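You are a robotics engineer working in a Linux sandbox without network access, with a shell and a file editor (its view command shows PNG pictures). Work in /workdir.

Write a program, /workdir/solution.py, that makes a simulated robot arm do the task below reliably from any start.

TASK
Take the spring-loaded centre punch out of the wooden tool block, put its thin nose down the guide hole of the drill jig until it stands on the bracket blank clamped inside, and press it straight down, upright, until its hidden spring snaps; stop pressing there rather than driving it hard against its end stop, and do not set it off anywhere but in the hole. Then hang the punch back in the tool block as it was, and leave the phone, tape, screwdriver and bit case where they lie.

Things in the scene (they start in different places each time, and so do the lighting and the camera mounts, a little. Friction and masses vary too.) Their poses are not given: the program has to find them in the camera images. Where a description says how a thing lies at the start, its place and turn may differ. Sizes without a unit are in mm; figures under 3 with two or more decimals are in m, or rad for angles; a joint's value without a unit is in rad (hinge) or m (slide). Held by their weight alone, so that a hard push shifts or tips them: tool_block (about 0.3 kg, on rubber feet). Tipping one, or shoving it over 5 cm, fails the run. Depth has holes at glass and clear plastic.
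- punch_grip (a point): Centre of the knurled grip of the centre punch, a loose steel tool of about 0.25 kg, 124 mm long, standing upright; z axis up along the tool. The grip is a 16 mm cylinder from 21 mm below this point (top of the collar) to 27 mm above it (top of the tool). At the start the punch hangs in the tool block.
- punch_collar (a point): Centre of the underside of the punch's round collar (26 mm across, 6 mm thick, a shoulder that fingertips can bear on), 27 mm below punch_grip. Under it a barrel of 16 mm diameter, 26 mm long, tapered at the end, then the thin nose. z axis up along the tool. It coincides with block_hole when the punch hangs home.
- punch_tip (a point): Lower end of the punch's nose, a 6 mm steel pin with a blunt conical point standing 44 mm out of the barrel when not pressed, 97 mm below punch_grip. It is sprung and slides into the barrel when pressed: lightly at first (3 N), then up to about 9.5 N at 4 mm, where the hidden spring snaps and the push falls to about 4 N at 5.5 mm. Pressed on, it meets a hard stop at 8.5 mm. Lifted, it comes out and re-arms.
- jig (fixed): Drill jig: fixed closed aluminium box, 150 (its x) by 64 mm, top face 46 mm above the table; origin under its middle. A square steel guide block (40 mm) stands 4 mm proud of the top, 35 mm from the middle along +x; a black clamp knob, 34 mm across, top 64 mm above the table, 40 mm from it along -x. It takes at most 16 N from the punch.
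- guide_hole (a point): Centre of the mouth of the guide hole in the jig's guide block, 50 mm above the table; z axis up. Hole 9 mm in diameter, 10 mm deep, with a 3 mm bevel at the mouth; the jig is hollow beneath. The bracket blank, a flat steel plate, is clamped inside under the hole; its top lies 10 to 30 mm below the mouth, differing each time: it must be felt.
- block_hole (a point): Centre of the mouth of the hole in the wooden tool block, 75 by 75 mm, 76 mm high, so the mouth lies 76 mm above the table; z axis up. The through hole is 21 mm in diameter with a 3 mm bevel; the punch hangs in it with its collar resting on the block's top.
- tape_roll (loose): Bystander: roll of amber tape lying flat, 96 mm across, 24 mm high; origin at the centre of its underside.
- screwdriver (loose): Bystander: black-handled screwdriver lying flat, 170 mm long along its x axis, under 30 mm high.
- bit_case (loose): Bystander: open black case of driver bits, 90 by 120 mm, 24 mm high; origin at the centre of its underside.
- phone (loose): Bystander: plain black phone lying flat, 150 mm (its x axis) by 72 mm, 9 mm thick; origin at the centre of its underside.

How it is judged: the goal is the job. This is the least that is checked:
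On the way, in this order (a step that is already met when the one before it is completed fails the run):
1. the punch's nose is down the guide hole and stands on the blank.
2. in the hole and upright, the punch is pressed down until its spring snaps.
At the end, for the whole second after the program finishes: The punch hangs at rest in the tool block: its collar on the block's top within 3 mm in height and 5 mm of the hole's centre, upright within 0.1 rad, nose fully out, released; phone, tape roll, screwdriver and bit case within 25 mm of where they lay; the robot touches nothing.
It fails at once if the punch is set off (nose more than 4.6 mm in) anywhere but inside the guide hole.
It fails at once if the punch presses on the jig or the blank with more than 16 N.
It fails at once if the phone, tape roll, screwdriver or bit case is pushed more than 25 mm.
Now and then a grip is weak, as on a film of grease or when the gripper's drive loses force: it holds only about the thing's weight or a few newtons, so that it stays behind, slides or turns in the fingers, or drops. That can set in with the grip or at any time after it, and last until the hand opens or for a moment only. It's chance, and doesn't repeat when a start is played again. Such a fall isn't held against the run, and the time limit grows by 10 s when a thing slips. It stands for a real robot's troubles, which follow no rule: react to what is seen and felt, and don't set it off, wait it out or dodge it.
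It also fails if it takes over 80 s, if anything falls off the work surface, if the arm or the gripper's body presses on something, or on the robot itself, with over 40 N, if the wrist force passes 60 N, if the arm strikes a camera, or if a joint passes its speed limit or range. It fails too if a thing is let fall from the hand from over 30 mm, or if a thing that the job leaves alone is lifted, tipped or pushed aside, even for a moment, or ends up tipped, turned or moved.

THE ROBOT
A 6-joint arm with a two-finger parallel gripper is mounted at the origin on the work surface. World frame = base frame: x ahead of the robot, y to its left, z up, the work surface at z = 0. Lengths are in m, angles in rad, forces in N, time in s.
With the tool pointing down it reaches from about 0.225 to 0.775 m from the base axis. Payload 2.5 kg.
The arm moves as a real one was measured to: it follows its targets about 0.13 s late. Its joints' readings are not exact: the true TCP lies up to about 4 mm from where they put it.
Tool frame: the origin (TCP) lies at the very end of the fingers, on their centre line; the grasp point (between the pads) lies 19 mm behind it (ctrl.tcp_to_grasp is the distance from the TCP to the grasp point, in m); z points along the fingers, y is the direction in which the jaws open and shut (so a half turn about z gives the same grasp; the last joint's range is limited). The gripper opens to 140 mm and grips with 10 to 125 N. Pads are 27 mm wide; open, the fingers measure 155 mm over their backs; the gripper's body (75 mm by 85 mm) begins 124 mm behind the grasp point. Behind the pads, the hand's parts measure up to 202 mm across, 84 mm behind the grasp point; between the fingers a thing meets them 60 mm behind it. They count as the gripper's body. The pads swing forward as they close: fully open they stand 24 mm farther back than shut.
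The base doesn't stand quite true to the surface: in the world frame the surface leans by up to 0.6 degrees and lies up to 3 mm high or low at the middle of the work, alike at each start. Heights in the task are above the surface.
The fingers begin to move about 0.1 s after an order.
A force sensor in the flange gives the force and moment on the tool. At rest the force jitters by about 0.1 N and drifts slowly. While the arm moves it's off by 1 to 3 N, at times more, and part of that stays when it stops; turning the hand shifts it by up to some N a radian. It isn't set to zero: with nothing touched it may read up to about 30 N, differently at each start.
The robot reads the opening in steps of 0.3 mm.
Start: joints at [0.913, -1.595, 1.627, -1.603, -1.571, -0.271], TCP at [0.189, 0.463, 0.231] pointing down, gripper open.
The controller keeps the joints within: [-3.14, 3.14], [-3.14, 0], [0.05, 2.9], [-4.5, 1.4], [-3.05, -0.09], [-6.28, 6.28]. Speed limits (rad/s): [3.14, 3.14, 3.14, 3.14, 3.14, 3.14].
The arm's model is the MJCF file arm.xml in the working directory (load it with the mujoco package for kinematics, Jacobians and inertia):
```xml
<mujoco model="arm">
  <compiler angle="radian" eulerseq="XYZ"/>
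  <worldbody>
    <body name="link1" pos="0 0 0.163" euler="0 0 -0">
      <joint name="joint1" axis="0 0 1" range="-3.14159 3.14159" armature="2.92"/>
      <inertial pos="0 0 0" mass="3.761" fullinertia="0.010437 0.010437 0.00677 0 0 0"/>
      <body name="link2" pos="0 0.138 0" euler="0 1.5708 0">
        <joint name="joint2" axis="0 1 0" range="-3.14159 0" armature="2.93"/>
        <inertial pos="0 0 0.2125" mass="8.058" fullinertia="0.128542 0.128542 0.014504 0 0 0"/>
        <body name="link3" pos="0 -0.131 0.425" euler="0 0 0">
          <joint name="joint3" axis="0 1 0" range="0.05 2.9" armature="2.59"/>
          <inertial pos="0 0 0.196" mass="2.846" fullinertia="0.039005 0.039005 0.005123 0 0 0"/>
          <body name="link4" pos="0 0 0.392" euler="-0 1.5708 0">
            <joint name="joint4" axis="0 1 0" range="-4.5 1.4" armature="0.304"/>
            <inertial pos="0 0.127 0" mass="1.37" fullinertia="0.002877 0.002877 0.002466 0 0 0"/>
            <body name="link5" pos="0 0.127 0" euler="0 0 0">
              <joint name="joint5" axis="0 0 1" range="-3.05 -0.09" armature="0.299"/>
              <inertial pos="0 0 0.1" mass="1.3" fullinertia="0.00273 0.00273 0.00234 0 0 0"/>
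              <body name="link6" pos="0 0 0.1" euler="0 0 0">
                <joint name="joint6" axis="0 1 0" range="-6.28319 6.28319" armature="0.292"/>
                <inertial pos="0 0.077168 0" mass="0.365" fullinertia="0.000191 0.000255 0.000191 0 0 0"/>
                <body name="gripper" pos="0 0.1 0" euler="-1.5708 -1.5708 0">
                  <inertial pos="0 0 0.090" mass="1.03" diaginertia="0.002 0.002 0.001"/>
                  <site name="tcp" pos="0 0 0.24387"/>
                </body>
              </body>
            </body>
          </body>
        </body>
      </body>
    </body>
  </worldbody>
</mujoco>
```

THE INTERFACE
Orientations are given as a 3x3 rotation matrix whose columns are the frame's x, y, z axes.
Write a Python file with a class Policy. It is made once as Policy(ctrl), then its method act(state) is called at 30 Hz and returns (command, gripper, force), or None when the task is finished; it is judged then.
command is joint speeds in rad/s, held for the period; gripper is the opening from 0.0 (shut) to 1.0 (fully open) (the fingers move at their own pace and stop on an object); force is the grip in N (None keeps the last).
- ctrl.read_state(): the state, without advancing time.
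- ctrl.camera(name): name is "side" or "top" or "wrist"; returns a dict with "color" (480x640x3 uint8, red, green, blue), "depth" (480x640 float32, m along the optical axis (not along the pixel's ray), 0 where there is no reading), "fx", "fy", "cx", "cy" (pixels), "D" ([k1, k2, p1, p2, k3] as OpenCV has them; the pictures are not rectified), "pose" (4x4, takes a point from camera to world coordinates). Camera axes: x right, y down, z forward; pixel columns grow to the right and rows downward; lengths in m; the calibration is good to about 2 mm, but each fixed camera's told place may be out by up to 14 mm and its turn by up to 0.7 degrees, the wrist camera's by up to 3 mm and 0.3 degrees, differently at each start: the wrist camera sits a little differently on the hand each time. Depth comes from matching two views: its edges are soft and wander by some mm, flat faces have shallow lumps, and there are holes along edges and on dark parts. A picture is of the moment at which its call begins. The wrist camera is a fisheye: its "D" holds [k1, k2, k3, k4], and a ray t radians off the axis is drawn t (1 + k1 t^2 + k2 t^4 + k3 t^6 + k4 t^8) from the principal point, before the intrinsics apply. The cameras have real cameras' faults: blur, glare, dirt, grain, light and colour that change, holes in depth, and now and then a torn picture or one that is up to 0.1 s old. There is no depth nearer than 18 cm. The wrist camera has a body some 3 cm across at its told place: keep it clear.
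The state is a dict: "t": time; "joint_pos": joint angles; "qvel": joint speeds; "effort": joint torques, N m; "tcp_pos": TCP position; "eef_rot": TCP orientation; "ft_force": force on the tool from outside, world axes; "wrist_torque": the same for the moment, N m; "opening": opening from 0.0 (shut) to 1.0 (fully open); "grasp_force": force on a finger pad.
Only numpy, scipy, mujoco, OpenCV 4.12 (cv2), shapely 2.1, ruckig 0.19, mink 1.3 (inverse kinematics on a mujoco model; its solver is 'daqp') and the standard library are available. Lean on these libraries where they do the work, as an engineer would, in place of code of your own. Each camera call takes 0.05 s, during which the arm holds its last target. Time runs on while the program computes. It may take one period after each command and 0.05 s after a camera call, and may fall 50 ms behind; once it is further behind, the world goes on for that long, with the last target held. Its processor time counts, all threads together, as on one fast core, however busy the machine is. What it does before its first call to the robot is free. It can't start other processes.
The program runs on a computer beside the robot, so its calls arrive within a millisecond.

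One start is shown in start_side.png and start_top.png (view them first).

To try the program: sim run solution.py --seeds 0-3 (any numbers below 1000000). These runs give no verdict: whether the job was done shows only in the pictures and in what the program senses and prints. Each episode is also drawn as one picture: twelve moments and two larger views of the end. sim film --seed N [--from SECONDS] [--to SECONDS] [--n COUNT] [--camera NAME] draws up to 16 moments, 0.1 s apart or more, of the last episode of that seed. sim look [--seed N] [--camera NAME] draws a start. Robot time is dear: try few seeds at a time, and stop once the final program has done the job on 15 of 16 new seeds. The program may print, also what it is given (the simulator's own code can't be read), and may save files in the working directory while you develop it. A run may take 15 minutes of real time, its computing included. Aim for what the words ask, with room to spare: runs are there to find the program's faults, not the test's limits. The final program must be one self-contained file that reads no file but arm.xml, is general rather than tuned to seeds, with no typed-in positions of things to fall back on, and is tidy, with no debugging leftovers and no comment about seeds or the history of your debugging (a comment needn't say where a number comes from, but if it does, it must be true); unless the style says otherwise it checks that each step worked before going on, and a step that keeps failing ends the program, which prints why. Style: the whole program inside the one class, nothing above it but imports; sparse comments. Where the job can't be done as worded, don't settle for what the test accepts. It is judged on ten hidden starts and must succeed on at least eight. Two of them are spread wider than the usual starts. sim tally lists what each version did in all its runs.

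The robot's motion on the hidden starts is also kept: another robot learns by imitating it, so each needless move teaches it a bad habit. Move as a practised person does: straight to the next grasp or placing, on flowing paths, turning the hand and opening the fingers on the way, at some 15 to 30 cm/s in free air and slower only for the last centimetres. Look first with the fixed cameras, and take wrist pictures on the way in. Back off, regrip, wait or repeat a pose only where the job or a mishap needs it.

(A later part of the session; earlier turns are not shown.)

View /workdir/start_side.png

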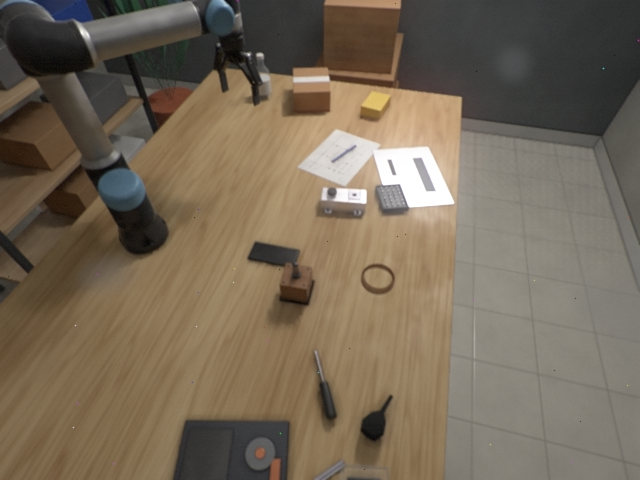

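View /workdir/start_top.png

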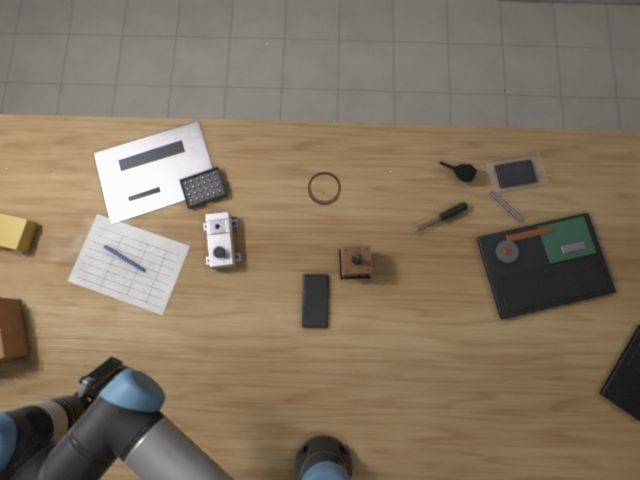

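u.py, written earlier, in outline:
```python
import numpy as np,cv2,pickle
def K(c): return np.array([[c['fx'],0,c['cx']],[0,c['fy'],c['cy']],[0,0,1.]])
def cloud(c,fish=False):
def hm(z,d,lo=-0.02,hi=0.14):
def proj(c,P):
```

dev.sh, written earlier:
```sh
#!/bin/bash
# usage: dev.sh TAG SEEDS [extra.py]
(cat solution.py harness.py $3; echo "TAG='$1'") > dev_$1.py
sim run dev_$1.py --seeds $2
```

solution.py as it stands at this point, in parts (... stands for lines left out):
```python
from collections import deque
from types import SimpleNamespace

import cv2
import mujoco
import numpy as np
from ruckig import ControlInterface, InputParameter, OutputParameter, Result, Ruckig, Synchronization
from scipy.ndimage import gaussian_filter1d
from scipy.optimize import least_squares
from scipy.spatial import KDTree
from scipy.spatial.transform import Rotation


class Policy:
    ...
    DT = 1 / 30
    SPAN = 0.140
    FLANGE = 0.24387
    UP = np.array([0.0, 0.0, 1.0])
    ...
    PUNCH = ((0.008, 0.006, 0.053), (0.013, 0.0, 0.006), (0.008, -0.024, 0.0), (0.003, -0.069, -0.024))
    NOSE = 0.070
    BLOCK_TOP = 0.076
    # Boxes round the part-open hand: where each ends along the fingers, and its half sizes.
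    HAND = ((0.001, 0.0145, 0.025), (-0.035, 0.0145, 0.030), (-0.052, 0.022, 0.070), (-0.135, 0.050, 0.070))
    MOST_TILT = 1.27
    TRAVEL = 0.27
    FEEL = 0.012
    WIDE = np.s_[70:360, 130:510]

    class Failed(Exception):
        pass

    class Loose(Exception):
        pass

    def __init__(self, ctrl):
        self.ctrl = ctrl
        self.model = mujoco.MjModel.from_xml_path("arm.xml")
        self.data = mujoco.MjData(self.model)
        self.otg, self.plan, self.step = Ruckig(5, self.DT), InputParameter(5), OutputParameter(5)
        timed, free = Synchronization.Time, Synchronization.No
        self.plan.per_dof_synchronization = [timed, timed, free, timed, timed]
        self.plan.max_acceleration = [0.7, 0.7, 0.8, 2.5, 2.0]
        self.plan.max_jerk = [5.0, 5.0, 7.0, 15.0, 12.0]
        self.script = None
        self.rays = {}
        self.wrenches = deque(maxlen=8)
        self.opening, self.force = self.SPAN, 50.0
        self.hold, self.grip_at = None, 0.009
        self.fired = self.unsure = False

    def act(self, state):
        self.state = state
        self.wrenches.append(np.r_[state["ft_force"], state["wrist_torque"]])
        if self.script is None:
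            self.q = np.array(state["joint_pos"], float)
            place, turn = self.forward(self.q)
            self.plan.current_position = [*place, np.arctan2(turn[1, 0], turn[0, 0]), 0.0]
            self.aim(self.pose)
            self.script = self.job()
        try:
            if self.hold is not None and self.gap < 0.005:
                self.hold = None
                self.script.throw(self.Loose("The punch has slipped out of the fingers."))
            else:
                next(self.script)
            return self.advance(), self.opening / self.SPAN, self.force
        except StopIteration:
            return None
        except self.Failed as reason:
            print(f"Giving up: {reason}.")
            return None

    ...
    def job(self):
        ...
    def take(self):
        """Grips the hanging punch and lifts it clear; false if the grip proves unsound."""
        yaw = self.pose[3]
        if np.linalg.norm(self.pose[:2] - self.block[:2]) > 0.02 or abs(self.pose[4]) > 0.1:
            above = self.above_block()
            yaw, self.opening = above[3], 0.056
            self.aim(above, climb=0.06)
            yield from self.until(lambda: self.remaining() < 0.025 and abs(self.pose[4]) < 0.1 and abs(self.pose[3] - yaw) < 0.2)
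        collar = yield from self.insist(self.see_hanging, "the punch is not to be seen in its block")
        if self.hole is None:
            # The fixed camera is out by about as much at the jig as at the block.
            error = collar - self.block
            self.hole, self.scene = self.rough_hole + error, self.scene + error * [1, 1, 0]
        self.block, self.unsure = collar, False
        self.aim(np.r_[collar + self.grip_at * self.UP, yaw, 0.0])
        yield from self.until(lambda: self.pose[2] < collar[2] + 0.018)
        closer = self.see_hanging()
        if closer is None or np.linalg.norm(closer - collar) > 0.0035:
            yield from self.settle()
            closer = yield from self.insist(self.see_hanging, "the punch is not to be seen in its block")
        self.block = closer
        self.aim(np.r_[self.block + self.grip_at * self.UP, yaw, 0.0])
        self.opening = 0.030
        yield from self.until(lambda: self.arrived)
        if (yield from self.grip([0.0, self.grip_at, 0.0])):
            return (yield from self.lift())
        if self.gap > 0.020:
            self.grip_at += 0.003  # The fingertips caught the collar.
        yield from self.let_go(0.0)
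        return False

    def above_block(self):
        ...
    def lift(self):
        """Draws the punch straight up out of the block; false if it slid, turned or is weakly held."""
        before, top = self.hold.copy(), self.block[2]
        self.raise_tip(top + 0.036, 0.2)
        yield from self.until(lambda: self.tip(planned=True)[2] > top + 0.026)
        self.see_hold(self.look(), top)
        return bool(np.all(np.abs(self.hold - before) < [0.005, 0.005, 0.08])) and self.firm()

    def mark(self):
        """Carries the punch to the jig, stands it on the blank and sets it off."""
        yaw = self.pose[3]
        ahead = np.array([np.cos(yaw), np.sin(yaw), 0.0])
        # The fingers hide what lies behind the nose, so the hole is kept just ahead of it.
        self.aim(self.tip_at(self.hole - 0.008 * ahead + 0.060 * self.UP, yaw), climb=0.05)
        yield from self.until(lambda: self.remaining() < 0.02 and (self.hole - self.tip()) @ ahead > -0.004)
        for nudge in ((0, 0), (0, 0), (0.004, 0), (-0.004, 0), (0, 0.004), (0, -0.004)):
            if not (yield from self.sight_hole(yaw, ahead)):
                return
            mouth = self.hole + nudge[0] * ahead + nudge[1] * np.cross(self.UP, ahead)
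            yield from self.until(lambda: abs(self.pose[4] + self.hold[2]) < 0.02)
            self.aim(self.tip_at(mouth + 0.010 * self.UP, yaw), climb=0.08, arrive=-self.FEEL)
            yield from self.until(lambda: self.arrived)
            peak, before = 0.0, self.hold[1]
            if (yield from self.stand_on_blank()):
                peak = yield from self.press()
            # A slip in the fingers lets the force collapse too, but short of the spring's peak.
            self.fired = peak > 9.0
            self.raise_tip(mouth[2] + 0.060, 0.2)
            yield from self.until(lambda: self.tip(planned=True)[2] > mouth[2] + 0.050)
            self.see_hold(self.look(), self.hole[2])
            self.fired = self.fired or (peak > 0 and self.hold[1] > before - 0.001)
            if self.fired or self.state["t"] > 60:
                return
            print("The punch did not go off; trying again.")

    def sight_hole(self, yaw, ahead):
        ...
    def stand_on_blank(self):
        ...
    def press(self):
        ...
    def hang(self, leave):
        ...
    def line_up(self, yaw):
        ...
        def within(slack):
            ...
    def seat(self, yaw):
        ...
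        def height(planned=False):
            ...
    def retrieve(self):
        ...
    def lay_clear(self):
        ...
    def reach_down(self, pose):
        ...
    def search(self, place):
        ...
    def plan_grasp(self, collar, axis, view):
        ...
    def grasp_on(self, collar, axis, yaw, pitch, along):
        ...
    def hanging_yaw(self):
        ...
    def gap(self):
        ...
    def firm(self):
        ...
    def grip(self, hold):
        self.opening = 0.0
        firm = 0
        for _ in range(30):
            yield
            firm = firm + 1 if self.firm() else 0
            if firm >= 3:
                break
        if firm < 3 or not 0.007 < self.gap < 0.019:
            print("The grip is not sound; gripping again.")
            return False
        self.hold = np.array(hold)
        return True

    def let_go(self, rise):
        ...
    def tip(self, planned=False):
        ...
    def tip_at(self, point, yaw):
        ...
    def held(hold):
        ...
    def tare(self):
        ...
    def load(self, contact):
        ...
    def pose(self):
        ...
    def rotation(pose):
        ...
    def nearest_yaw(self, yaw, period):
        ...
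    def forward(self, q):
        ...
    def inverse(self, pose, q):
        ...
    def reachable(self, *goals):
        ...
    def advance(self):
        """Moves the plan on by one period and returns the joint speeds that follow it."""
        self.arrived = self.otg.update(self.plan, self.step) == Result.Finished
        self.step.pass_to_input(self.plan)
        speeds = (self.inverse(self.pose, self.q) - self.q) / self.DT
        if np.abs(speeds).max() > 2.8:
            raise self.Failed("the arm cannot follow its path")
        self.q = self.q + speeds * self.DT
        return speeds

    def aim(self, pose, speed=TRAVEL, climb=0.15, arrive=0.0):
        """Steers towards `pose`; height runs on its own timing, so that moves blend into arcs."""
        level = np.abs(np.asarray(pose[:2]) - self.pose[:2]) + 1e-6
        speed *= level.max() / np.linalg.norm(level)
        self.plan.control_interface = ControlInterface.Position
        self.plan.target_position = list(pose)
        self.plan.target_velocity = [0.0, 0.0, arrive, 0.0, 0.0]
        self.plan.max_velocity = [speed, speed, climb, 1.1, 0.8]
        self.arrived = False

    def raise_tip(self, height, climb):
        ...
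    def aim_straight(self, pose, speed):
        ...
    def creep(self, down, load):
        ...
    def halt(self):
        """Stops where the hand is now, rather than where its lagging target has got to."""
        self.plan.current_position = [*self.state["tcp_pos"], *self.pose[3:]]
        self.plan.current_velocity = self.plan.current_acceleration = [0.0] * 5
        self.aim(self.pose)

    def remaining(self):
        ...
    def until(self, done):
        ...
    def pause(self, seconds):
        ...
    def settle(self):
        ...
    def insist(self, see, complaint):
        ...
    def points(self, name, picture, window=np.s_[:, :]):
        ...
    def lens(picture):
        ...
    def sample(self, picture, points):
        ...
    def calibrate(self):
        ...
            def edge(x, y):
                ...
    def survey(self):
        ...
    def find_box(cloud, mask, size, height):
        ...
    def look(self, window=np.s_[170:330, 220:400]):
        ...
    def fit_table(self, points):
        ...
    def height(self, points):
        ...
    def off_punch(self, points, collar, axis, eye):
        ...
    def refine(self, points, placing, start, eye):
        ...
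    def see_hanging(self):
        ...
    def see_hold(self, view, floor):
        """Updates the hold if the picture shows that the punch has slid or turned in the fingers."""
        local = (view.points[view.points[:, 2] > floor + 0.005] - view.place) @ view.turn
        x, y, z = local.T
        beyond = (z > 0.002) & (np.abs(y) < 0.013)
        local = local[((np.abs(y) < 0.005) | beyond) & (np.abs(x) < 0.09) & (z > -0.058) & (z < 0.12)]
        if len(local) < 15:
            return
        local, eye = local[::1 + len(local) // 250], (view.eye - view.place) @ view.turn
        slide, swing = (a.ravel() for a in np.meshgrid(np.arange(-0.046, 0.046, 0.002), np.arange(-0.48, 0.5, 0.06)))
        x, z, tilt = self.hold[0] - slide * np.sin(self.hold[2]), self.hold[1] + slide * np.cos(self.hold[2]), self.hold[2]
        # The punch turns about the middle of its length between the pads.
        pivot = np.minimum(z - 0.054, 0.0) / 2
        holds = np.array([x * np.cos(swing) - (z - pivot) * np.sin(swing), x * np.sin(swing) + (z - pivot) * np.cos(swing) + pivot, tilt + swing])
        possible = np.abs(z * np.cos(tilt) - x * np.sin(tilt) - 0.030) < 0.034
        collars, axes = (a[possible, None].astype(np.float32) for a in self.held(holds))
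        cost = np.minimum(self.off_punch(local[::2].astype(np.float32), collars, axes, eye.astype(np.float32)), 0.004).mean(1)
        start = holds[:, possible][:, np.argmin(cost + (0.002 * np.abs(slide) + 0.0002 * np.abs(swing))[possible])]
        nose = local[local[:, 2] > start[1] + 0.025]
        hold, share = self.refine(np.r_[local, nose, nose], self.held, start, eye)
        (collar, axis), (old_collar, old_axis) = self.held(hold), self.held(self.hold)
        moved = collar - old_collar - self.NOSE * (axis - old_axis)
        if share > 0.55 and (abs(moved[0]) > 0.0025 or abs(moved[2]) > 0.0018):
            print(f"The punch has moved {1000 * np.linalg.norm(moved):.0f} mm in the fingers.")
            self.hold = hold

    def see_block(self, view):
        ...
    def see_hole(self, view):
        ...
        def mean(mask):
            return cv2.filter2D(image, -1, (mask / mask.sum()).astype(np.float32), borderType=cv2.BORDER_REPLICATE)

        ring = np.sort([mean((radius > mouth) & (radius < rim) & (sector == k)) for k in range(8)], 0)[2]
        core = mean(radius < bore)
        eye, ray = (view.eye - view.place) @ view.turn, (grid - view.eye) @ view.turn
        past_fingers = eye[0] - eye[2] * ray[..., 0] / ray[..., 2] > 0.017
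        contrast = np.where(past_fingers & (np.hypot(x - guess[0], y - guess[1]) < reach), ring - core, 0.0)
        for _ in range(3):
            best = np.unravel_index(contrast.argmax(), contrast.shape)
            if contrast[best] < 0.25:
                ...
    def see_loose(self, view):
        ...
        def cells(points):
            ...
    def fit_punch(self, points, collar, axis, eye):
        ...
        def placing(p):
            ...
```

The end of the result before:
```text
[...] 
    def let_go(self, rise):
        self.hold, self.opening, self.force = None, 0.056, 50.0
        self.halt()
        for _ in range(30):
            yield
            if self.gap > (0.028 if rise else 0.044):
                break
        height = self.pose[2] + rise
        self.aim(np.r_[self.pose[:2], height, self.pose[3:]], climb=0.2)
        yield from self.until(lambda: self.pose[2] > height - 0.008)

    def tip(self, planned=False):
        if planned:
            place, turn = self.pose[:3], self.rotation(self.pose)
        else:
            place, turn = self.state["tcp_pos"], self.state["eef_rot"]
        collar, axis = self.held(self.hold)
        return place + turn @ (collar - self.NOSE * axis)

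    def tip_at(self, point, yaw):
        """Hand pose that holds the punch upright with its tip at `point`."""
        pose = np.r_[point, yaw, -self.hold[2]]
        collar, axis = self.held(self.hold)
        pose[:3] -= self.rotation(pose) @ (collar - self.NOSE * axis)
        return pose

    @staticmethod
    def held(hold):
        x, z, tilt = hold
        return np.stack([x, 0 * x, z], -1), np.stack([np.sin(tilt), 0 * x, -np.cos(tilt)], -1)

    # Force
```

```bash
cd /workdir; python - <<'E'
s=open('solution.py').read()
def rep(a,b,n=1):
    global s
    assert s.count(a)==n,(a,s.count(a))
    s=s.replace(a,b)
rep("Result, Ruckig, Synchronization","Result, Ruckig, RuckigError, Synchronization")
rep('''        timed, free = Synchronization.Time, Synchronization.No
        self.plan.per_dof_synchronization = [timed, timed, free, timed, timed]
''','')
rep('''        self.plan.control_interface = ControlInterface.Position
''','''        timed, free = Synchronization.Time, Synchronization.No
        self.plan.per_dof_synchronization = [timed, timed, free, timed, timed]
        self.plan.control_interface = ControlInterface.Position
''')
rep('''        self.arrived = self.otg.update(self.plan, self.step) == Result.Finished
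''','''        try:
            result = self.otg.update(self.plan, self.step)
        except RuckigError:
            self.plan.per_dof_synchronization = [Synchronization.No] * 5
            result = self.otg.update(self.plan, self.step)
        self.arrived = result == Result.Finished
''')
rep("contrast[best] < 0.25","contrast[best] < 0.35")
rep('''    class Failed(Exception):
        pass

    class Loose(Exception):
        pass
''','''    class Failed(Exception):
        """The job cannot go on."""

    class Loose(Exception):
        """The punch is out of the hand and has to be found."""
''')
rep("Giving up: {reason}.","Giving up: {reason}.")
rep('print("The grip is not sound; gripping again.")','print("The grip is not sound.")')
rep('''        return bool(np.all(np.abs(self.hold - before) < [0.005, 0.005, 0.08])) and self.firm()
''','''        sound = self.firm() and np.all(np.abs(self.hold - before) < [0.005, 0.005, 0.08])
        if not sound:
            print("The grip is weak; putting the punch back to grip it again.")
        return sound
''')
rep('''            if self.fired or self.state["t"] > 60:
                return
''','''            if self.fired:
                print(f"The spring snapped at {peak:.1f} N.")
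            if self.fired or self.state["t"] > 60:
                return
''')
rep('''        self.aim(self.pose)
            self.script''','''        self.aim(self.pose)
            self.script''')
rep("""            yield from self.until(lambda: self.remaining() < 0.025 and abs(self.pose[4]) < 0.1 and abs(self.pose[3] - yaw) < 0.2)""","""            yield from self.until(lambda: self.remaining() < 0.025 and np.abs(self.pose - above)[3:].max() < 0.15)""")
rep("""        slide, swing = (a.ravel() for a in np.meshgrid(np.arange(-0.046, 0.046, 0.002), np.arange(-0.48, 0.5, 0.06)))
        x, z, tilt = self.hold[0] - slide * np.sin(self.hold[2]), self.hold[1] + slide * np.cos(self.hold[2]), self.hold[2]
""","""        slide, swing = np.mgrid[-0.046:0.045:0.002, -0.48:0.5:0.06].reshape(2, -1)
        tilt = self.hold[2]
        x, z = self.hold[0] - slide * np.sin(tilt), self.hold[1] + slide * np.cos(tilt)
""")
rep("""        holds = np.array([x * np.cos(swing) - (z - pivot) * np.sin(swing), x * np.sin(swing) + (z - pivot) * np.cos(swing) + pivot, tilt + swing])
""","""        cos, sin = np.cos(swing), np.sin(swing)
        holds = np.array([x * cos - (z - pivot) * sin, x * sin + (z - pivot) * cos + pivot, tilt + swing])
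""")
open('solution.py','w').write(s)
E
python -c "import solution"; awk 'length>130' solution.py; sed -n '/# Force/,$p' solution.py | head -150; sim run solution.py --seeds 100-107
```

```text
        for spot, back in ((place, 0.06), (place, 0.2), (self.block, 0.06), (self.hole, 0.06), ((self.block + self.hole) / 2, 0.25)):
    # Force

    def tare(self):
        self.zero = np.mean(self.wrenches, 0)

    def load(self, contact):
        """Force at `contact`; its level part comes from the moment, which is far less noisy."""
        wrench = (self.wrenches[-1] + self.wrenches[-2]) / 2 - self.zero
        arm = contact - self.state["tcp_pos"] + self.FLANGE * self.state["eef_rot"][:, 2]
        up = wrench[2]
        return np.array([(wrench[4] + arm[0] * up) / arm[2], (arm[1] * up - wrench[3]) / arm[2], up])

    # Motion

    @property
    def pose(self):
        return np.array(self.plan.current_position)

    @staticmethod
    def rotation(pose):
        return Rotation.from_euler("ZYX", [pose[3], pose[4], np.pi]).as_matrix()

    def nearest_yaw(self, yaw, period):
        """The equivalent of `yaw` that keeps the last joint nearest the middle of its range."""
        neutral = self.pose[3] + self.q[5]
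        return neutral + (yaw - neutral + period / 2) % period - period / 2

    def forward(self, q):
        self.data.qpos[:] = q
        mujoco.mj_kinematics(self.model, self.data)
        mujoco.mj_comPos(self.model, self.data)
        return self.data.site_xpos[0].copy(), self.data.site_xmat[0].reshape(3, 3).copy()

    def inverse(self, pose, q):
        goal, jac = self.rotation(pose), np.zeros((6, 6))
        for _ in range(3):
            place, turn = self.forward(q)
            mujoco.mj_jacSite(self.model, self.data, jac[:3], jac[3:], 0)
            error = np.r_[pose[:3] - place, Rotation.from_matrix(goal @ turn.T).as_rotvec()]
            q = q + jac.T @ np.linalg.solve(jac @ jac.T + 1e-5 * np.eye(6), error)
            q = np.clip(q, self.model.jnt_range[:, 0] + 0.05, self.model.jnt_range[:, 1] - 0.05)
        return q

    def reachable(self, *goals):
        """Whether the arm can pass through the poses without nearing a singularity, itself or the table."""
        q, way = self.q, [self.pose, *goals]
        for pose in np.vstack([np.linspace(a, b, 7)[1:] for a, b in zip(way, way[1:])]):
            q = self.inverse(pose, q)
            miss = np.linalg.norm(self.forward(q)[0] - pose[:3])
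            wrist = self.data.body("link5").xpos
            bent = 0.6 < q[2] < 2.55 and -2.75 < q[4] < -0.4
            if miss > 0.002 or not bent or wrist[2] < 0.16 or np.hypot(*wrist[:2]) < 0.19:
                return False
        return True

    def advance(self):
        """Moves the plan on by one period and returns the joint speeds that follow it."""
        try:
            result = self.otg.update(self.plan, self.step)
        except RuckigError:
            self.plan.per_dof_synchronization = [Synchronization.No] * 5
            result = self.otg.update(self.plan, self.step)
        self.arrived = result == Result.Finished
        self.step.pass_to_input(self.plan)
        speeds = (self.inverse(self.pose, self.q) - self.q) / self.DT
        if np.abs(speeds).max() > 2.8:
            raise self.Failed("the arm cannot follow its path")
        self.q = self.q + speeds * self.DT
        return speeds

    def aim(self, pose, speed=TRAVEL, climb=0.15, arrive=0.0):
        """Steers towards `pose`; height runs on its own timing, so that moves blend into arcs."""
        level = np.abs(np.asarray(pose[:2]) - self.pose[:2]) + 1e-6
        speed *= level.max() / np.linalg.norm(level)
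        timed, free = Synchronization.Time, Synchronization.No
        self.plan.per_dof_synchronization = [timed, timed, free, timed, timed]
        self.plan.control_interface = ControlInterface.Position
        self.plan.target_position = list(pose)
        self.plan.target_velocity = [0.0, 0.0, arrive, 0.0, 0.0]
        self.plan.max_velocity = [speed, speed, climb, 1.1, 0.8]
        self.arrived = False

    def raise_tip(self, height, climb):
        self.aim(self.pose + np.r_[0, 0, height - self.tip(planned=True)[2], 0, 0], climb=climb)

    def aim_straight(self, pose, speed):
        way = np.abs(pose[:3] - self.pose[:3]) + 1e-3
        way *= speed / np.linalg.norm(way)
        self.aim(pose, np.hypot(*way[:2]), way[2])

    def creep(self, down, load):
        size = np.hypot(*load[:2]) + 1e-9
        give = load[:2] / size * np.clip(0.002 * (size - 0.3), 0.0, 0.008)
        self.plan.control_interface = ControlInterface.Velocity
        self.plan.target_velocity = [*give, -down, 0.0, 0.0]

    def halt(self):
        """Stops where the hand is now, rather than where its lagging target has got to."""
        self.plan.current_position = [*self.state["tcp_pos"], *self.pose[3:]]
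        self.plan.current_velocity = self.plan.current_acceleration = [0.0] * 5
        self.aim(self.pose)

    def remaining(self):
        return np.linalg.norm(np.array(self.plan.target_position[:2]) - self.pose[:2])

    def until(self, done):
        for _ in range(300):
            if done():
                return
            yield
        raise self.Failed("a move did not finish")

    def pause(self, seconds):
        for _ in range(round(seconds / self.DT)):
            yield

    def settle(self):
        yield from self.until(lambda: self.arrived)
        yield from self.pause(0.15)

    def insist(self, see, complaint):
        for _ in range(5):
            seen = see()
            if seen is not None:
                return seen
            yield from self.pause(0.2)
        raise self.Failed(complaint)

    # Vision

    def points(self, name, picture, window=np.s_[:, :]):
        """The picture's depth as world points, one for each pixel."""
        lens = self.lens(picture)
        if name not in self.rays:
            pixels = np.mgrid[0:640:8, 0:480:8].T.reshape(-1, 1, 2) + 3.5
            undistort = cv2.fisheye.undistortPoints if name == "wrist" else cv2.undistortPoints
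            coarse = np.clip(undistort(pixels, *lens), -20, 20).reshape(60, 80, 2).astype(np.float32)
            rays = cv2.resize(coarse, (640, 480), interpolation=cv2.INTER_LINEAR)
            self.rays[name] = np.dstack([rays, np.ones((480, 640), np.float32)])
        return cv2.transform(self.rays[name][window] * picture["depth"][window][..., None], picture["pose"][:3])

    @staticmethod
    def lens(picture):
        matrix = np.array([[picture["fx"], 0, picture["cx"]], [0, picture["fy"], picture["cy"]], [0, 0, 1.0]])
        return matrix, np.asarray(picture["D"], float)

    def sample(self, picture, points):
        """Brightness of a wrist picture at a grid of world points."""
        local = (points.reshape(-1, 3) - picture["pose"][:3, 3]) @ picture["pose"][:3, :3]
        pixels = cv2.fisheye.distortPoints((local[:, :2] / local[:, 2:])[:, None], *self.lens(picture))
seed 100: ran (17.7 s)
  peaks (forces smoothed over 0.04 s; joint_speed as a share of its limit): {'wrist_N': 8.23, 'joint_speed': 0.17}
  printed:
    The spring snapped at 10.8 N.
    The punch was set off in the guide hole and hangs in its block again.
seed 101: ran (20.5 s)
  peaks (forces smoothed over 0.04 s; joint_speed as a share of its limit): {'wrist_N': 7.7, 'joint_speed': 0.22}
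  printed:
    The spring snapped at 10.5 N.
    The punch was set off in the guide hole and hangs in its block again.
seed 102: ran (17.2 s)
  peaks (forces smoothed over 0.04 s; joint_speed as a share of its limit): {'wrist_N': 7.98, 'joint_speed': 0.19}
  printed:
    The spring snapped at 10.7 N.
    The punch was set off in the guide hole and hangs in its block again.
seed 103: ran (18.17 s)
  peaks (forces smoothed over 0.04 s; joint_speed as a share of its limit): {'wrist_N': 8.31, 'joint_speed': 0.23}
  printed:
    The spring snapped at 10.0 N.
    The punch was set off in the guide hole and hangs in its block again.
seed 104: ran (17.27 s)
  peaks (forces smoothed over 0.04 s; joint_speed as a share of its limit): {'wrist_N': 7.83, 'joint_speed': 0.17}
  printed:
    The spring snapped at 10.8 N.
    The punch was set off in the guide hole and hangs in its block again.
seed 105: ran (17.87 s)
  peaks (forces smoothed over 0.04 s; joint_speed as a share of its limit): {'wrist_N': 7.83, 'joint_speed': 0.18}
  printed:
    The punch has moved 2 mm in the fingers.
    The spring snapped at 10.5 N.
    The punch was set off in the guide hole and hangs in its block again.
seed 106: ran (18.2 s)
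  peaks (forces smoothed over 0.04 s; joint_speed as a share of its limit): {'wrist_N': 8.18, 'joint_speed': 0.22}
  printed:
    The spring snapped at 10.7 N.
    The punch was set off in the guide hole and hangs in its block again.
seed 107: ran (18.3 s)
  peaks (forces smoothed over 0.04 s; joint_speed as a share of its limit): {'wrist_N': 7.84, 'joint_speed': 0.19}
  printed:
    The spring snapped at 10.4 N.
    The punch was set off in the guide hole and hangs in its block again.
seed 100 drawn, picture: /workdir/pics/film_47_100.png
seed 101 drawn, picture: /workdir/pics/film_47_101.png
seed 102 drawn, picture: /workdir/pics/film_47_102.png
seed 103 drawn, picture: /workdir/pics/film_47_103.png
seed 104 drawn, picture: /workdir/pics/film_47_104.png
seed 105 drawn, picture: /workdir/pics/film_47_105.png
seed 106 drawn, picture: /workdir/pics/film_47_106.png
seed 107 drawn, picture: /workdir/pics/film_47_107.png
8 run
```

```bash
cd /workdir; cp solution.py prev.py; python - <<'E'
s=open('solution.py').read()
def rep(a,b,n=1):
    global s
    assert s.count(a)==n,(a,s.count(a))
    s=s.replace(a,b)
def sub(a,b,new):
    global s
    i=s.index(a); j=s.index(b,i); s=s[:i]+new+s[j:]
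rep("import mujoco\n","import mink\nimport mujoco\n")
rep('''        self.model = mujoco.MjModel.from_xml_path("arm.xml")
        self.data = mujoco.MjData(self.model)
''','''        model = mujoco.MjModel.from_xml_path("arm.xml")
        self.arm = mink.Configuration(model)
        self.task = mink.FrameTask("tcp", "site", position_cost=1.0, orientation_cost=1.0)
        self.limits = [mink.ConfigurationLimit(model, min_distance_from_limits=0.05)]
''')
rep('''            place, turn = self.forward(self.q)
            self.plan.current_position = [*place, np''','''            turn = state["eef_rot"]
            self.plan.current_position = [*state["tcp_pos"], np''')
sub("    def forward(self","    def reachable",'''    def inverse(self, pose, q):
        turn = mink.SO3.from_matrix(self.rotation(pose))
        self.task.set_target(mink.SE3.from_rotation_and_translation(turn, pose[:3]))
        self.arm.update(q)
        for _ in range(3):
            self.arm.integrate_inplace(mink.solve_ik(self.arm, [self.task], 1.0, "daqp", 1e-5, limits=self.limits), 1.0)
        return self.arm.q.copy()

''')
rep('''self.forward(q)[0] - pose[:3])
            wrist = self.data.body''','''self.arm.data.site("tcp").xpos - pose[:3])
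            wrist = self.arm.data.body''')
rep('''        for spot, back in ((place, 0.06), (place, 0.2), (self.block, 0.06), (self.hole, 0.06), ((self.block + self.hole) / 2, 0.25)):
''','''        between = (self.block + self.hole) / 2
        for spot, back in ((place, 0.06), (place, 0.2), (self.block, 0.06), (self.hole, 0.06), (between, 0.25)):
''')
open('solution.py','w').write(s)
E
OMP_NUM_THREADS=1 python - <<'E'
from u import *
import solution,prev,time,glob
for f in ['d/n_42_-11.pkl','d/m_46_8.pkl','d/m_42_30.pkl','d/j_54_-19.pkl']:
    D=pickle.load(open(f,'rb')); a=solution.Policy(None); b=prev.Policy(None); qa=qb=D['log'][0]['st']['joint_pos']; e=0; T=0
    for l in D['log']:
        t=time.process_time(); qa=a.inverse(l['pose'],qa); T+=time.process_time()-t; qb=b.inverse(l['pose'],qb); e=max(e,abs(qa-qb).max())
    print(f,e,T/len(D['log']))
rng=np.random.default_rng(0); same=n=0; T=0
for p in(a,b): p.q=D['log'][-1]['st']['joint_pos']; p.plan.current_position=list(D['log'][-1]['pose'])
for _ in range(200):
    g=np.r_[rng.uniform([.3,-.4,0],[.75,.4,.2]),rng.uniform(-3,3),rng.uniform(-1.2,1.2)]; t=time.process_time(); r=a.reachable(g); T+=time.process_time()-t; same+=r==b.reachable(g); n+=r
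print(same,n,T/200)
st=D['log'][0]['st']; print(abs(a.inverse(np.r_[st['tcp_pos'],np.arctan2(st['eef_rot'][1,0],st['eef_rot'][0,0]),0],st['joint_pos'])-st['joint_pos']).max())
E
```

```text
d/n_42_-11.pkl 2.1524382276538745e-10 0.0011127392699115074
d/m_46_8.pkl 2.905236051731208e-10 0.0013423141911439156
d/m_42_30.pkl 3.947424609407335e-10 0.0013346541088560904
d/j_54_-19.pkl 4.0945014045945527e-10 0.001343505161451858
200 164 0.008238290415000087
1.3155461976888105e-05
```

```bash
cd /workdir; sim run solution.py --seeds 200-207 | grep -v printed:
```

```text
seed 200: ran (16.7 s)
  peaks (forces smoothed over 0.04 s; joint_speed as a share of its limit): {'wrist_N': 8.15, 'joint_speed': 0.16}
    The spring snapped at 10.6 N.
    The punch was set off in the guide hole and hangs in its block again.
seed 201: ran (19.17 s)
  peaks (forces smoothed over 0.04 s; joint_speed as a share of its limit): {'wrist_N': 8.31, 'joint_speed': 0.17}
    The spring snapped at 10.3 N.
    The punch was set off in the guide hole and hangs in its block again.
seed 202: ran (17.73 s)
  peaks (forces smoothed over 0.04 s; joint_speed as a share of its limit): {'wrist_N': 8.1, 'joint_speed': 0.18}
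    The spring snapped at 10.4 N.
    The punch was set off in the guide hole and hangs in its block again.
seed 203: ran (16.43 s)
  peaks (forces smoothed over 0.04 s; joint_speed as a share of its limit): {'wrist_N': 8.03, 'joint_speed': 0.17}
    The spring snapped at 10.6 N.
    The punch was set off in the guide hole and hangs in its block again.
seed 204: ran (17.1 s)
  peaks (forces smoothed over 0.04 s; joint_speed as a share of its limit): {'wrist_N': 7.77, 'joint_speed': 0.17}
    The spring snapped at 10.5 N.
    The punch was set off in the guide hole and hangs in its block again.
seed 205: ran (16.47 s)
  peaks (forces smoothed over 0.04 s; joint_speed as a share of its limit): {'wrist_N': 8.24, 'joint_speed': 0.17}
    The spring snapped at 11.0 N.
    The punch was set off in the guide hole and hangs in its block again.
seed 206: ran (17.2 s)
  peaks (forces smoothed over 0.04 s; joint_speed as a share of its limit): {'wrist_N': 8.02, 'joint_speed': 0.19}
    The spring snapped at 10.6 N.
    The punch was set off in the guide hole and hangs in its block again.
seed 207: ran (20.72 s)
  peaks (forces smoothed over 0.04 s; joint_speed as a share of its limit): {'wrist_N': 8.27, 'joint_speed': 0.19}
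    The punch has slipped out of the fingers.
    The spring snapped at 10.5 N.
    The punch was set off in the guide hole and hangs in its block again.
seed 200 drawn, picture: /workdir/pics/film_55_200.png
seed 201 drawn, picture: /workdir/pics/film_55_201.png
seed 202 drawn, picture: /workdir/pics/film_55_202.png
seed 203 drawn, picture: /workdir/pics/film_55_203.png
seed 204 drawn, picture: /workdir/pics/film_55_204.png
seed 205 drawn, picture: /workdir/pics/film_55_205.png
seed 206 drawn, picture: /workdir/pics/film_55_206.png
seed 207 drawn, picture: /workdir/pics/film_55_207.png
8 run
```

```bash
cd /workdir; sim run solution.py --seeds 208-215 | grep -v printed:; python - <<'E'
import cv2,glob,numpy as np
T=[]
for s in range(200,216):
    im=cv2.imread(sorted(glob.glob(f'pics/film_*_{s}.png'))[-1]); t=cv2.resize(im[675+150:675+290,190:400],None,fx=2.2,fy=2.2,interpolation=cv2.INTER_CUBIC); cv2.putText(t,str(s),(5,25),0,.8,(0,0,255),2); T.append(t)
cv2.imwrite('m.png',np.vstack([np.hstack(T[i:i+4]) for i in range(0,16,4)]))
E
sim film --seed 207 --from 2.5 --to 18.5 --n 16 --camera wrist; sim tally
```

View /workdir/m.png

```text
seed 208: ran (19.1 s)
  peaks (forces smoothed over 0.04 s; joint_speed as a share of its limit): {'wrist_N': 7.98, 'joint_speed': 0.18}
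    The spring snapped at 10.7 N.
    The punch was set off in the guide hole and hangs in its block again.
seed 209: ran (19.13 s)
  peaks (forces smoothed over 0.04 s; joint_speed as a share of its limit): {'wrist_N': 7.92, 'joint_speed': 0.23}
    The spring snapped at 10.7 N.
    The punch was set off in the guide hole and hangs in its block again.
seed 210: ran (17.1 s)
  peaks (forces smoothed over 0.04 s; joint_speed as a share of its limit): {'wrist_N': 8.16, 'joint_speed': 0.25}
    The spring snapped at 10.1 N.
    The punch was set off in the guide hole and hangs in its block again.
seed 211: ran (17.43 s)
  peaks (forces smoothed over 0.04 s; joint_speed as a share of its limit): {'wrist_N': 7.58, 'joint_speed': 0.17}
    The spring snapped at 10.3 N.
    The punch was set off in the guide hole and hangs in its block again.
seed 212: ran (19.87 s)
  peaks (forces smoothed over 0.04 s; joint_speed as a share of its limit): {'wrist_N': 7.75, 'joint_speed': 0.24}
    The punch has moved 4 mm in the fingers.
    The spring snapped at 10.6 N.
    The punch was set off in the guide hole and hangs in its block again.
seed 213: ran (21.32 s)
  peaks (forces smoothed over 0.04 s; joint_speed as a share of its limit): {'wrist_N': 8.08, 'joint_speed': 0.21}
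    The punch has slipped out of the fingers.
    The spring snapped at 10.1 N.
    The punch was set off in the guide hole and hangs in its block again.
seed 214: ran (17.43 s)
  peaks (forces smoothed over 0.04 s; joint_speed as a share of its limit): {'wrist_N': 7.76, 'joint_speed': 0.18}
    The spring snapped at 10.6 N.
    The punch was set off in the guide hole and hangs in its block again.
seed 215: ran (16.4 s)
  peaks (forces smoothed over 0.04 s; joint_speed as a share of its limit): {'wrist_N': 8.22, 'joint_speed': 0.19}
    The punch has moved 2 mm in the fingers.
    The spring snapped at 10.5 N.
    The punch was set off in the guide hole and hangs in its block again.
seed 208 drawn, picture: /workdir/pics/film_63_208.png
seed 209 drawn, picture: /workdir/pics/film_63_209.png
seed 210 drawn, picture: /workdir/pics/film_63_210.png
seed 211 drawn, picture: /workdir/pics/film_63_211.png
seed 212 drawn, picture: /workdir/pics/film_63_212.png
seed 213 drawn, picture: /workdir/pics/film_63_213.png
seed 214 drawn, picture: /workdir/pics/film_63_214.png
seed 215 drawn, picture: /workdir/pics/film_63_215.png
8 run
picture: /workdir/pics/part_1_207.png
versions 1-2: 11 runs
version 3, dev_a.py: 3 runs, on seeds 0-2; peak wrist force 11 N, highest fall 0 mm, largest shift of a thing to be left alone 0 mm
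version 4, dev_j.py: 2 runs, on seeds 3-4; peak wrist force 8 N, highest fall 0 mm, largest shift of a thing to be left alone 0 mm
version 5, dev_m.py: 2 runs, on seeds 5-6; peak wrist force 4 N, highest fall 77 mm, largest shift of a thing to be left alone 0 mm
version 6, dev_m.py: 3 runs, on seeds 5-7; peak wrist force 5 N, highest fall 93 mm, largest shift of a thing to be left alone 13 mm
version 7, dev_m.py: 3 runs, on seeds 5-7; peak wrist force 13 N, highest fall 299 mm, largest shift of a thing to be left alone 3 mm
version 8, dev_m.py: 3 runs, on seeds 5,7-8; peak wrist force 8 N, highest fall 83 mm, largest shift of a thing to be left alone 0 mm
version 9, dev_n.py: 8 runs, on seeds 10-17; peak wrist force 12 N, highest fall 0 mm, largest shift of a thing to be left alone 0 mm
version 10, dev_s.py: 2 runs, on seeds 18-19; peak wrist force 8 N, highest fall 7 mm, largest shift of a thing to be left alone 0 mm
version 11, dev_o.py: 1 runs, on seeds 20; peak wrist force 8 N, highest fall 0 mm, largest shift of a thing to be left alone 0 mm
version 12, dev_j.py: 1 runs, on seeds 17; peak wrist force 8 N, highest fall 46 mm, largest shift of a thing to be left alone 0 mm
version 13, solution.py: 8 runs, on seeds 100-107; peak wrist force 8 N, highest fall 0 mm, largest shift of a thing to be left alone 0 mm
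version 14, solution.py as it stands: 16 runs, on seeds 200-215; peak wrist force 8 N, highest fall 0 mm, largest shift of a thing to be left alone 0 mm
```

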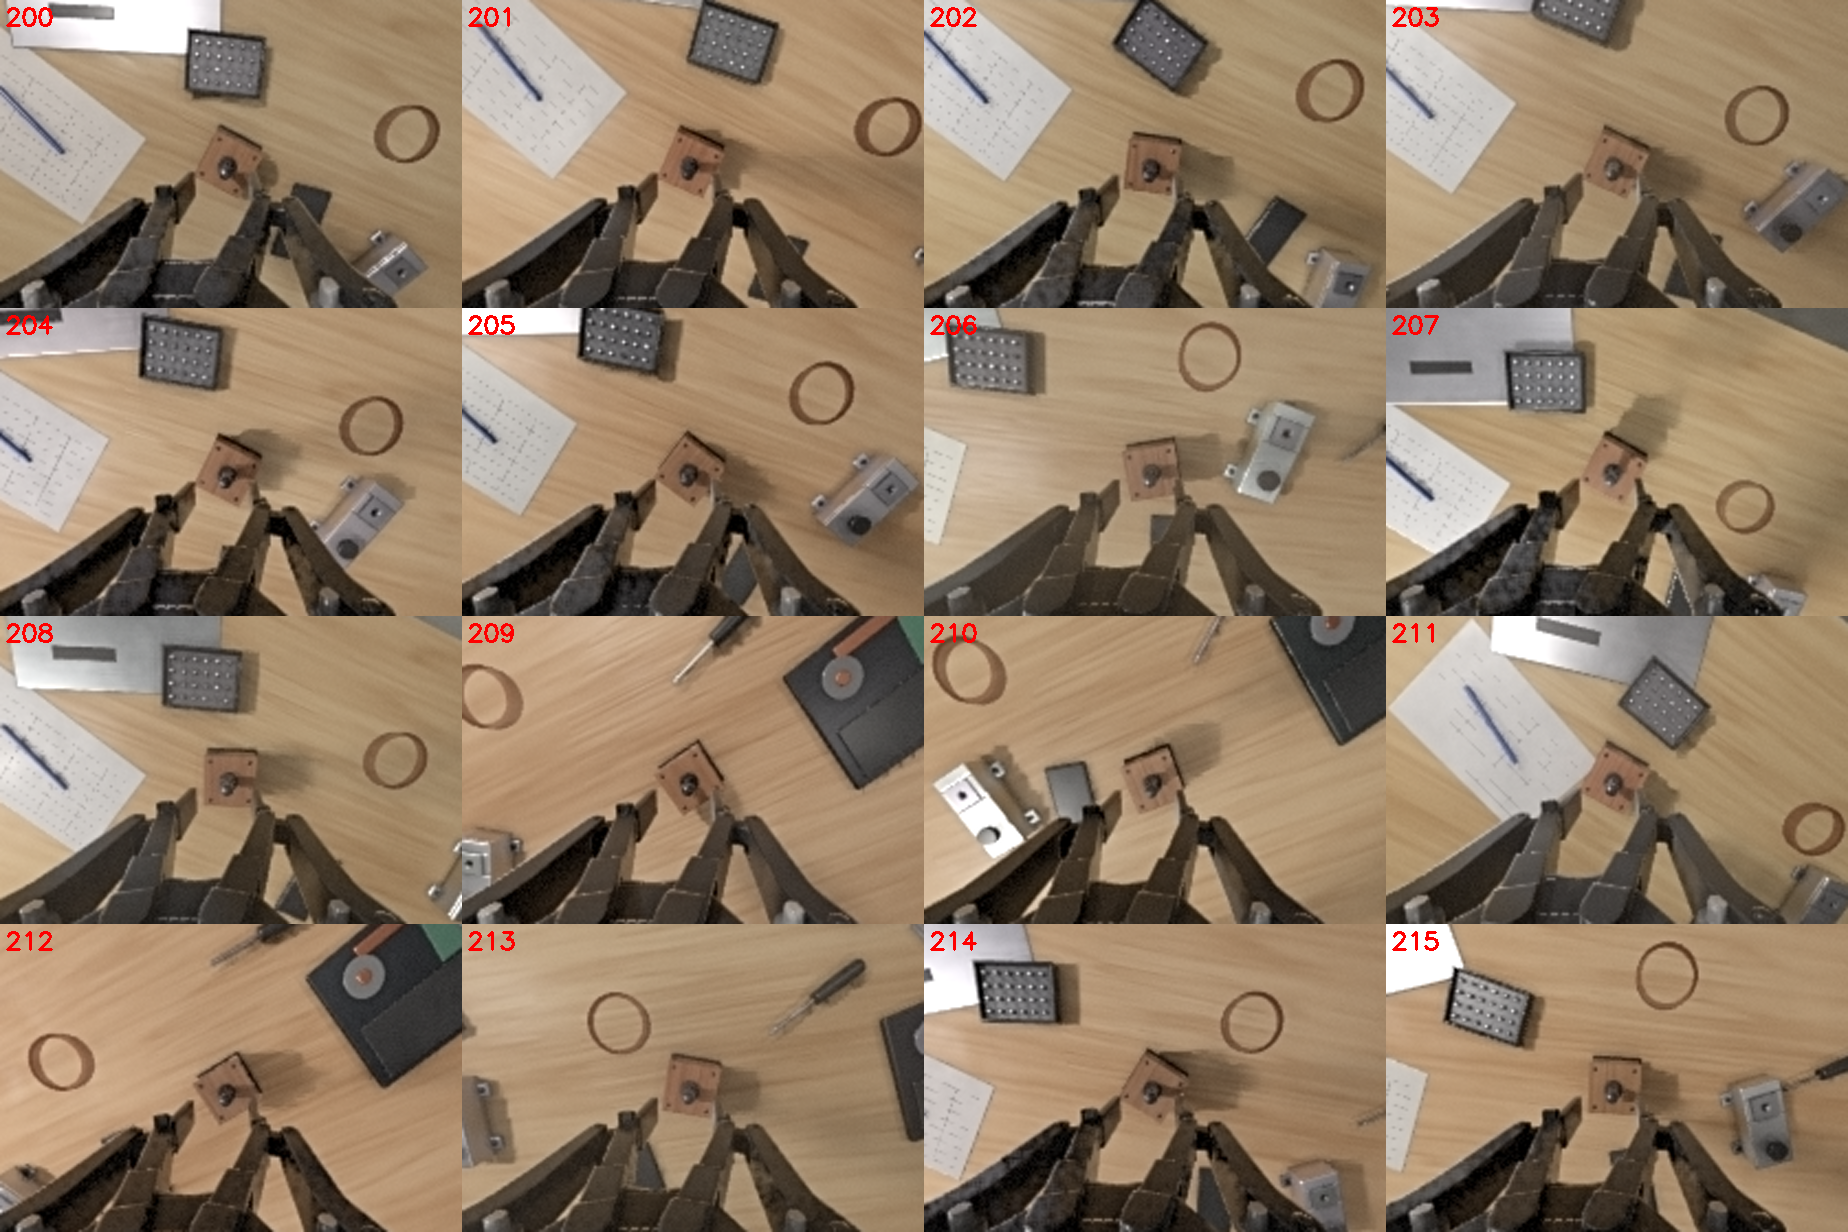

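View /workdir/pics/part_1_207.png

```bash
cd /workdir; rm -rf d __pycache__ dev_*.py dev.sh t_*.py harness.py cap.py ex.py off.py p1.py pl.py hv.py hv2.py lv.py mo.py mg.py u.py prev.py n.txt m.png m1.png m2.png m3.png; ls; wc -l solution.py; grep -n "#" solution.py; sim tally | tail -1
```

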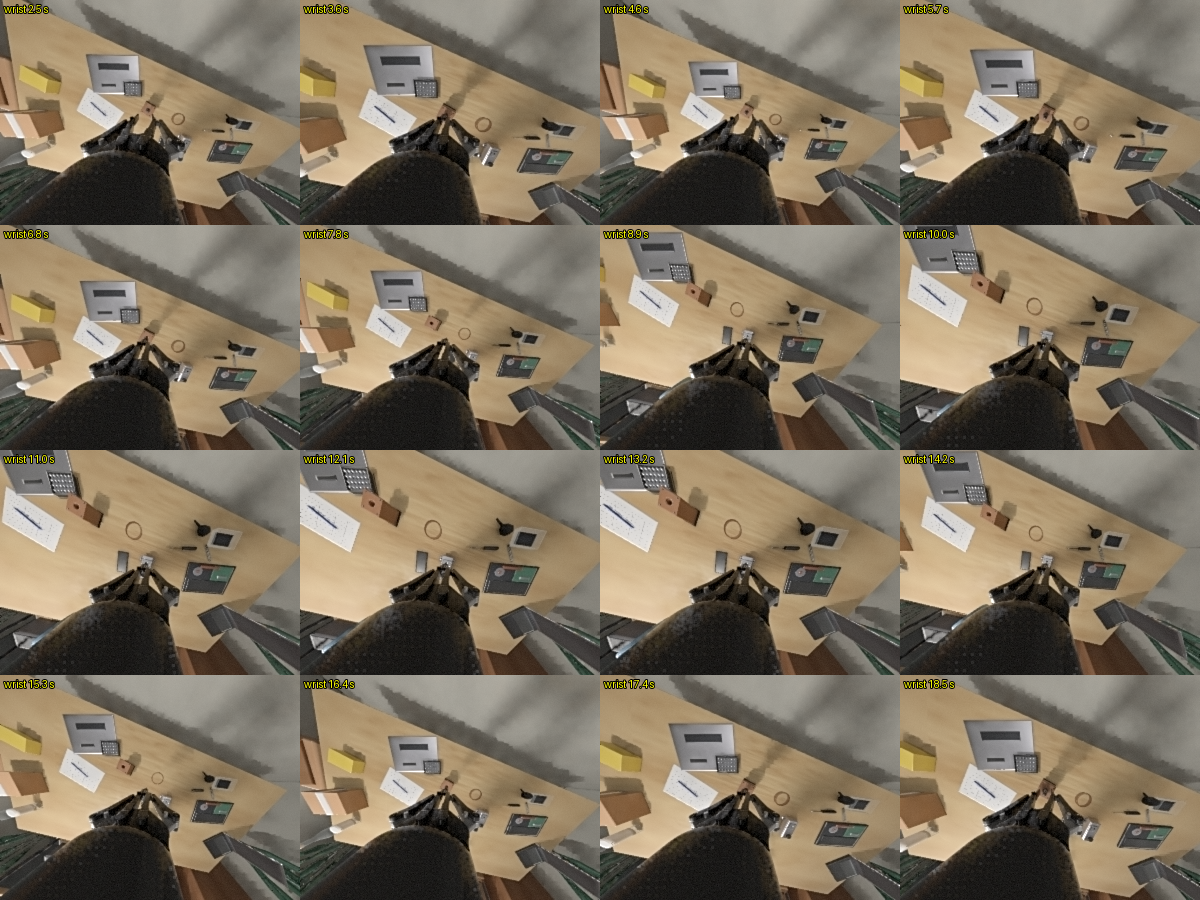

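```text
arm.xml
pics
solution.py
start_side.png
start_top.png
894 solution.py
27:    # Radius, lower end and upper end of the grip, collar, barrel and nose.
31:    # Boxes round the part-open hand: where each ends along the fingers, and its half sizes.
82:    # The job
121:            # The fixed camera is out by about as much at the jig as at the block.
138:            self.grip_at += 0.003  # The fingertips caught the collar.
161:        # The fingers hide what lies behind the nose, so the hole is kept just ahead of it.
174:            # A slip in the fingers lets the force collapse too, but short of the spring's peak.
433:    # Fingers
487:    # Force
499:    # Motion
607:    # Vision
775:        # The punch turns about the middle of its length between the pads.
841:            # The dark core is the bore, whose middle lies some 6 mm below the mouth.
version 14, solution.py as it stands: 16 runs, on seeds 200-215; peak wrist force 8 N, highest fall 0 mm, largest shift of a thing to be left alone 0 mm
```

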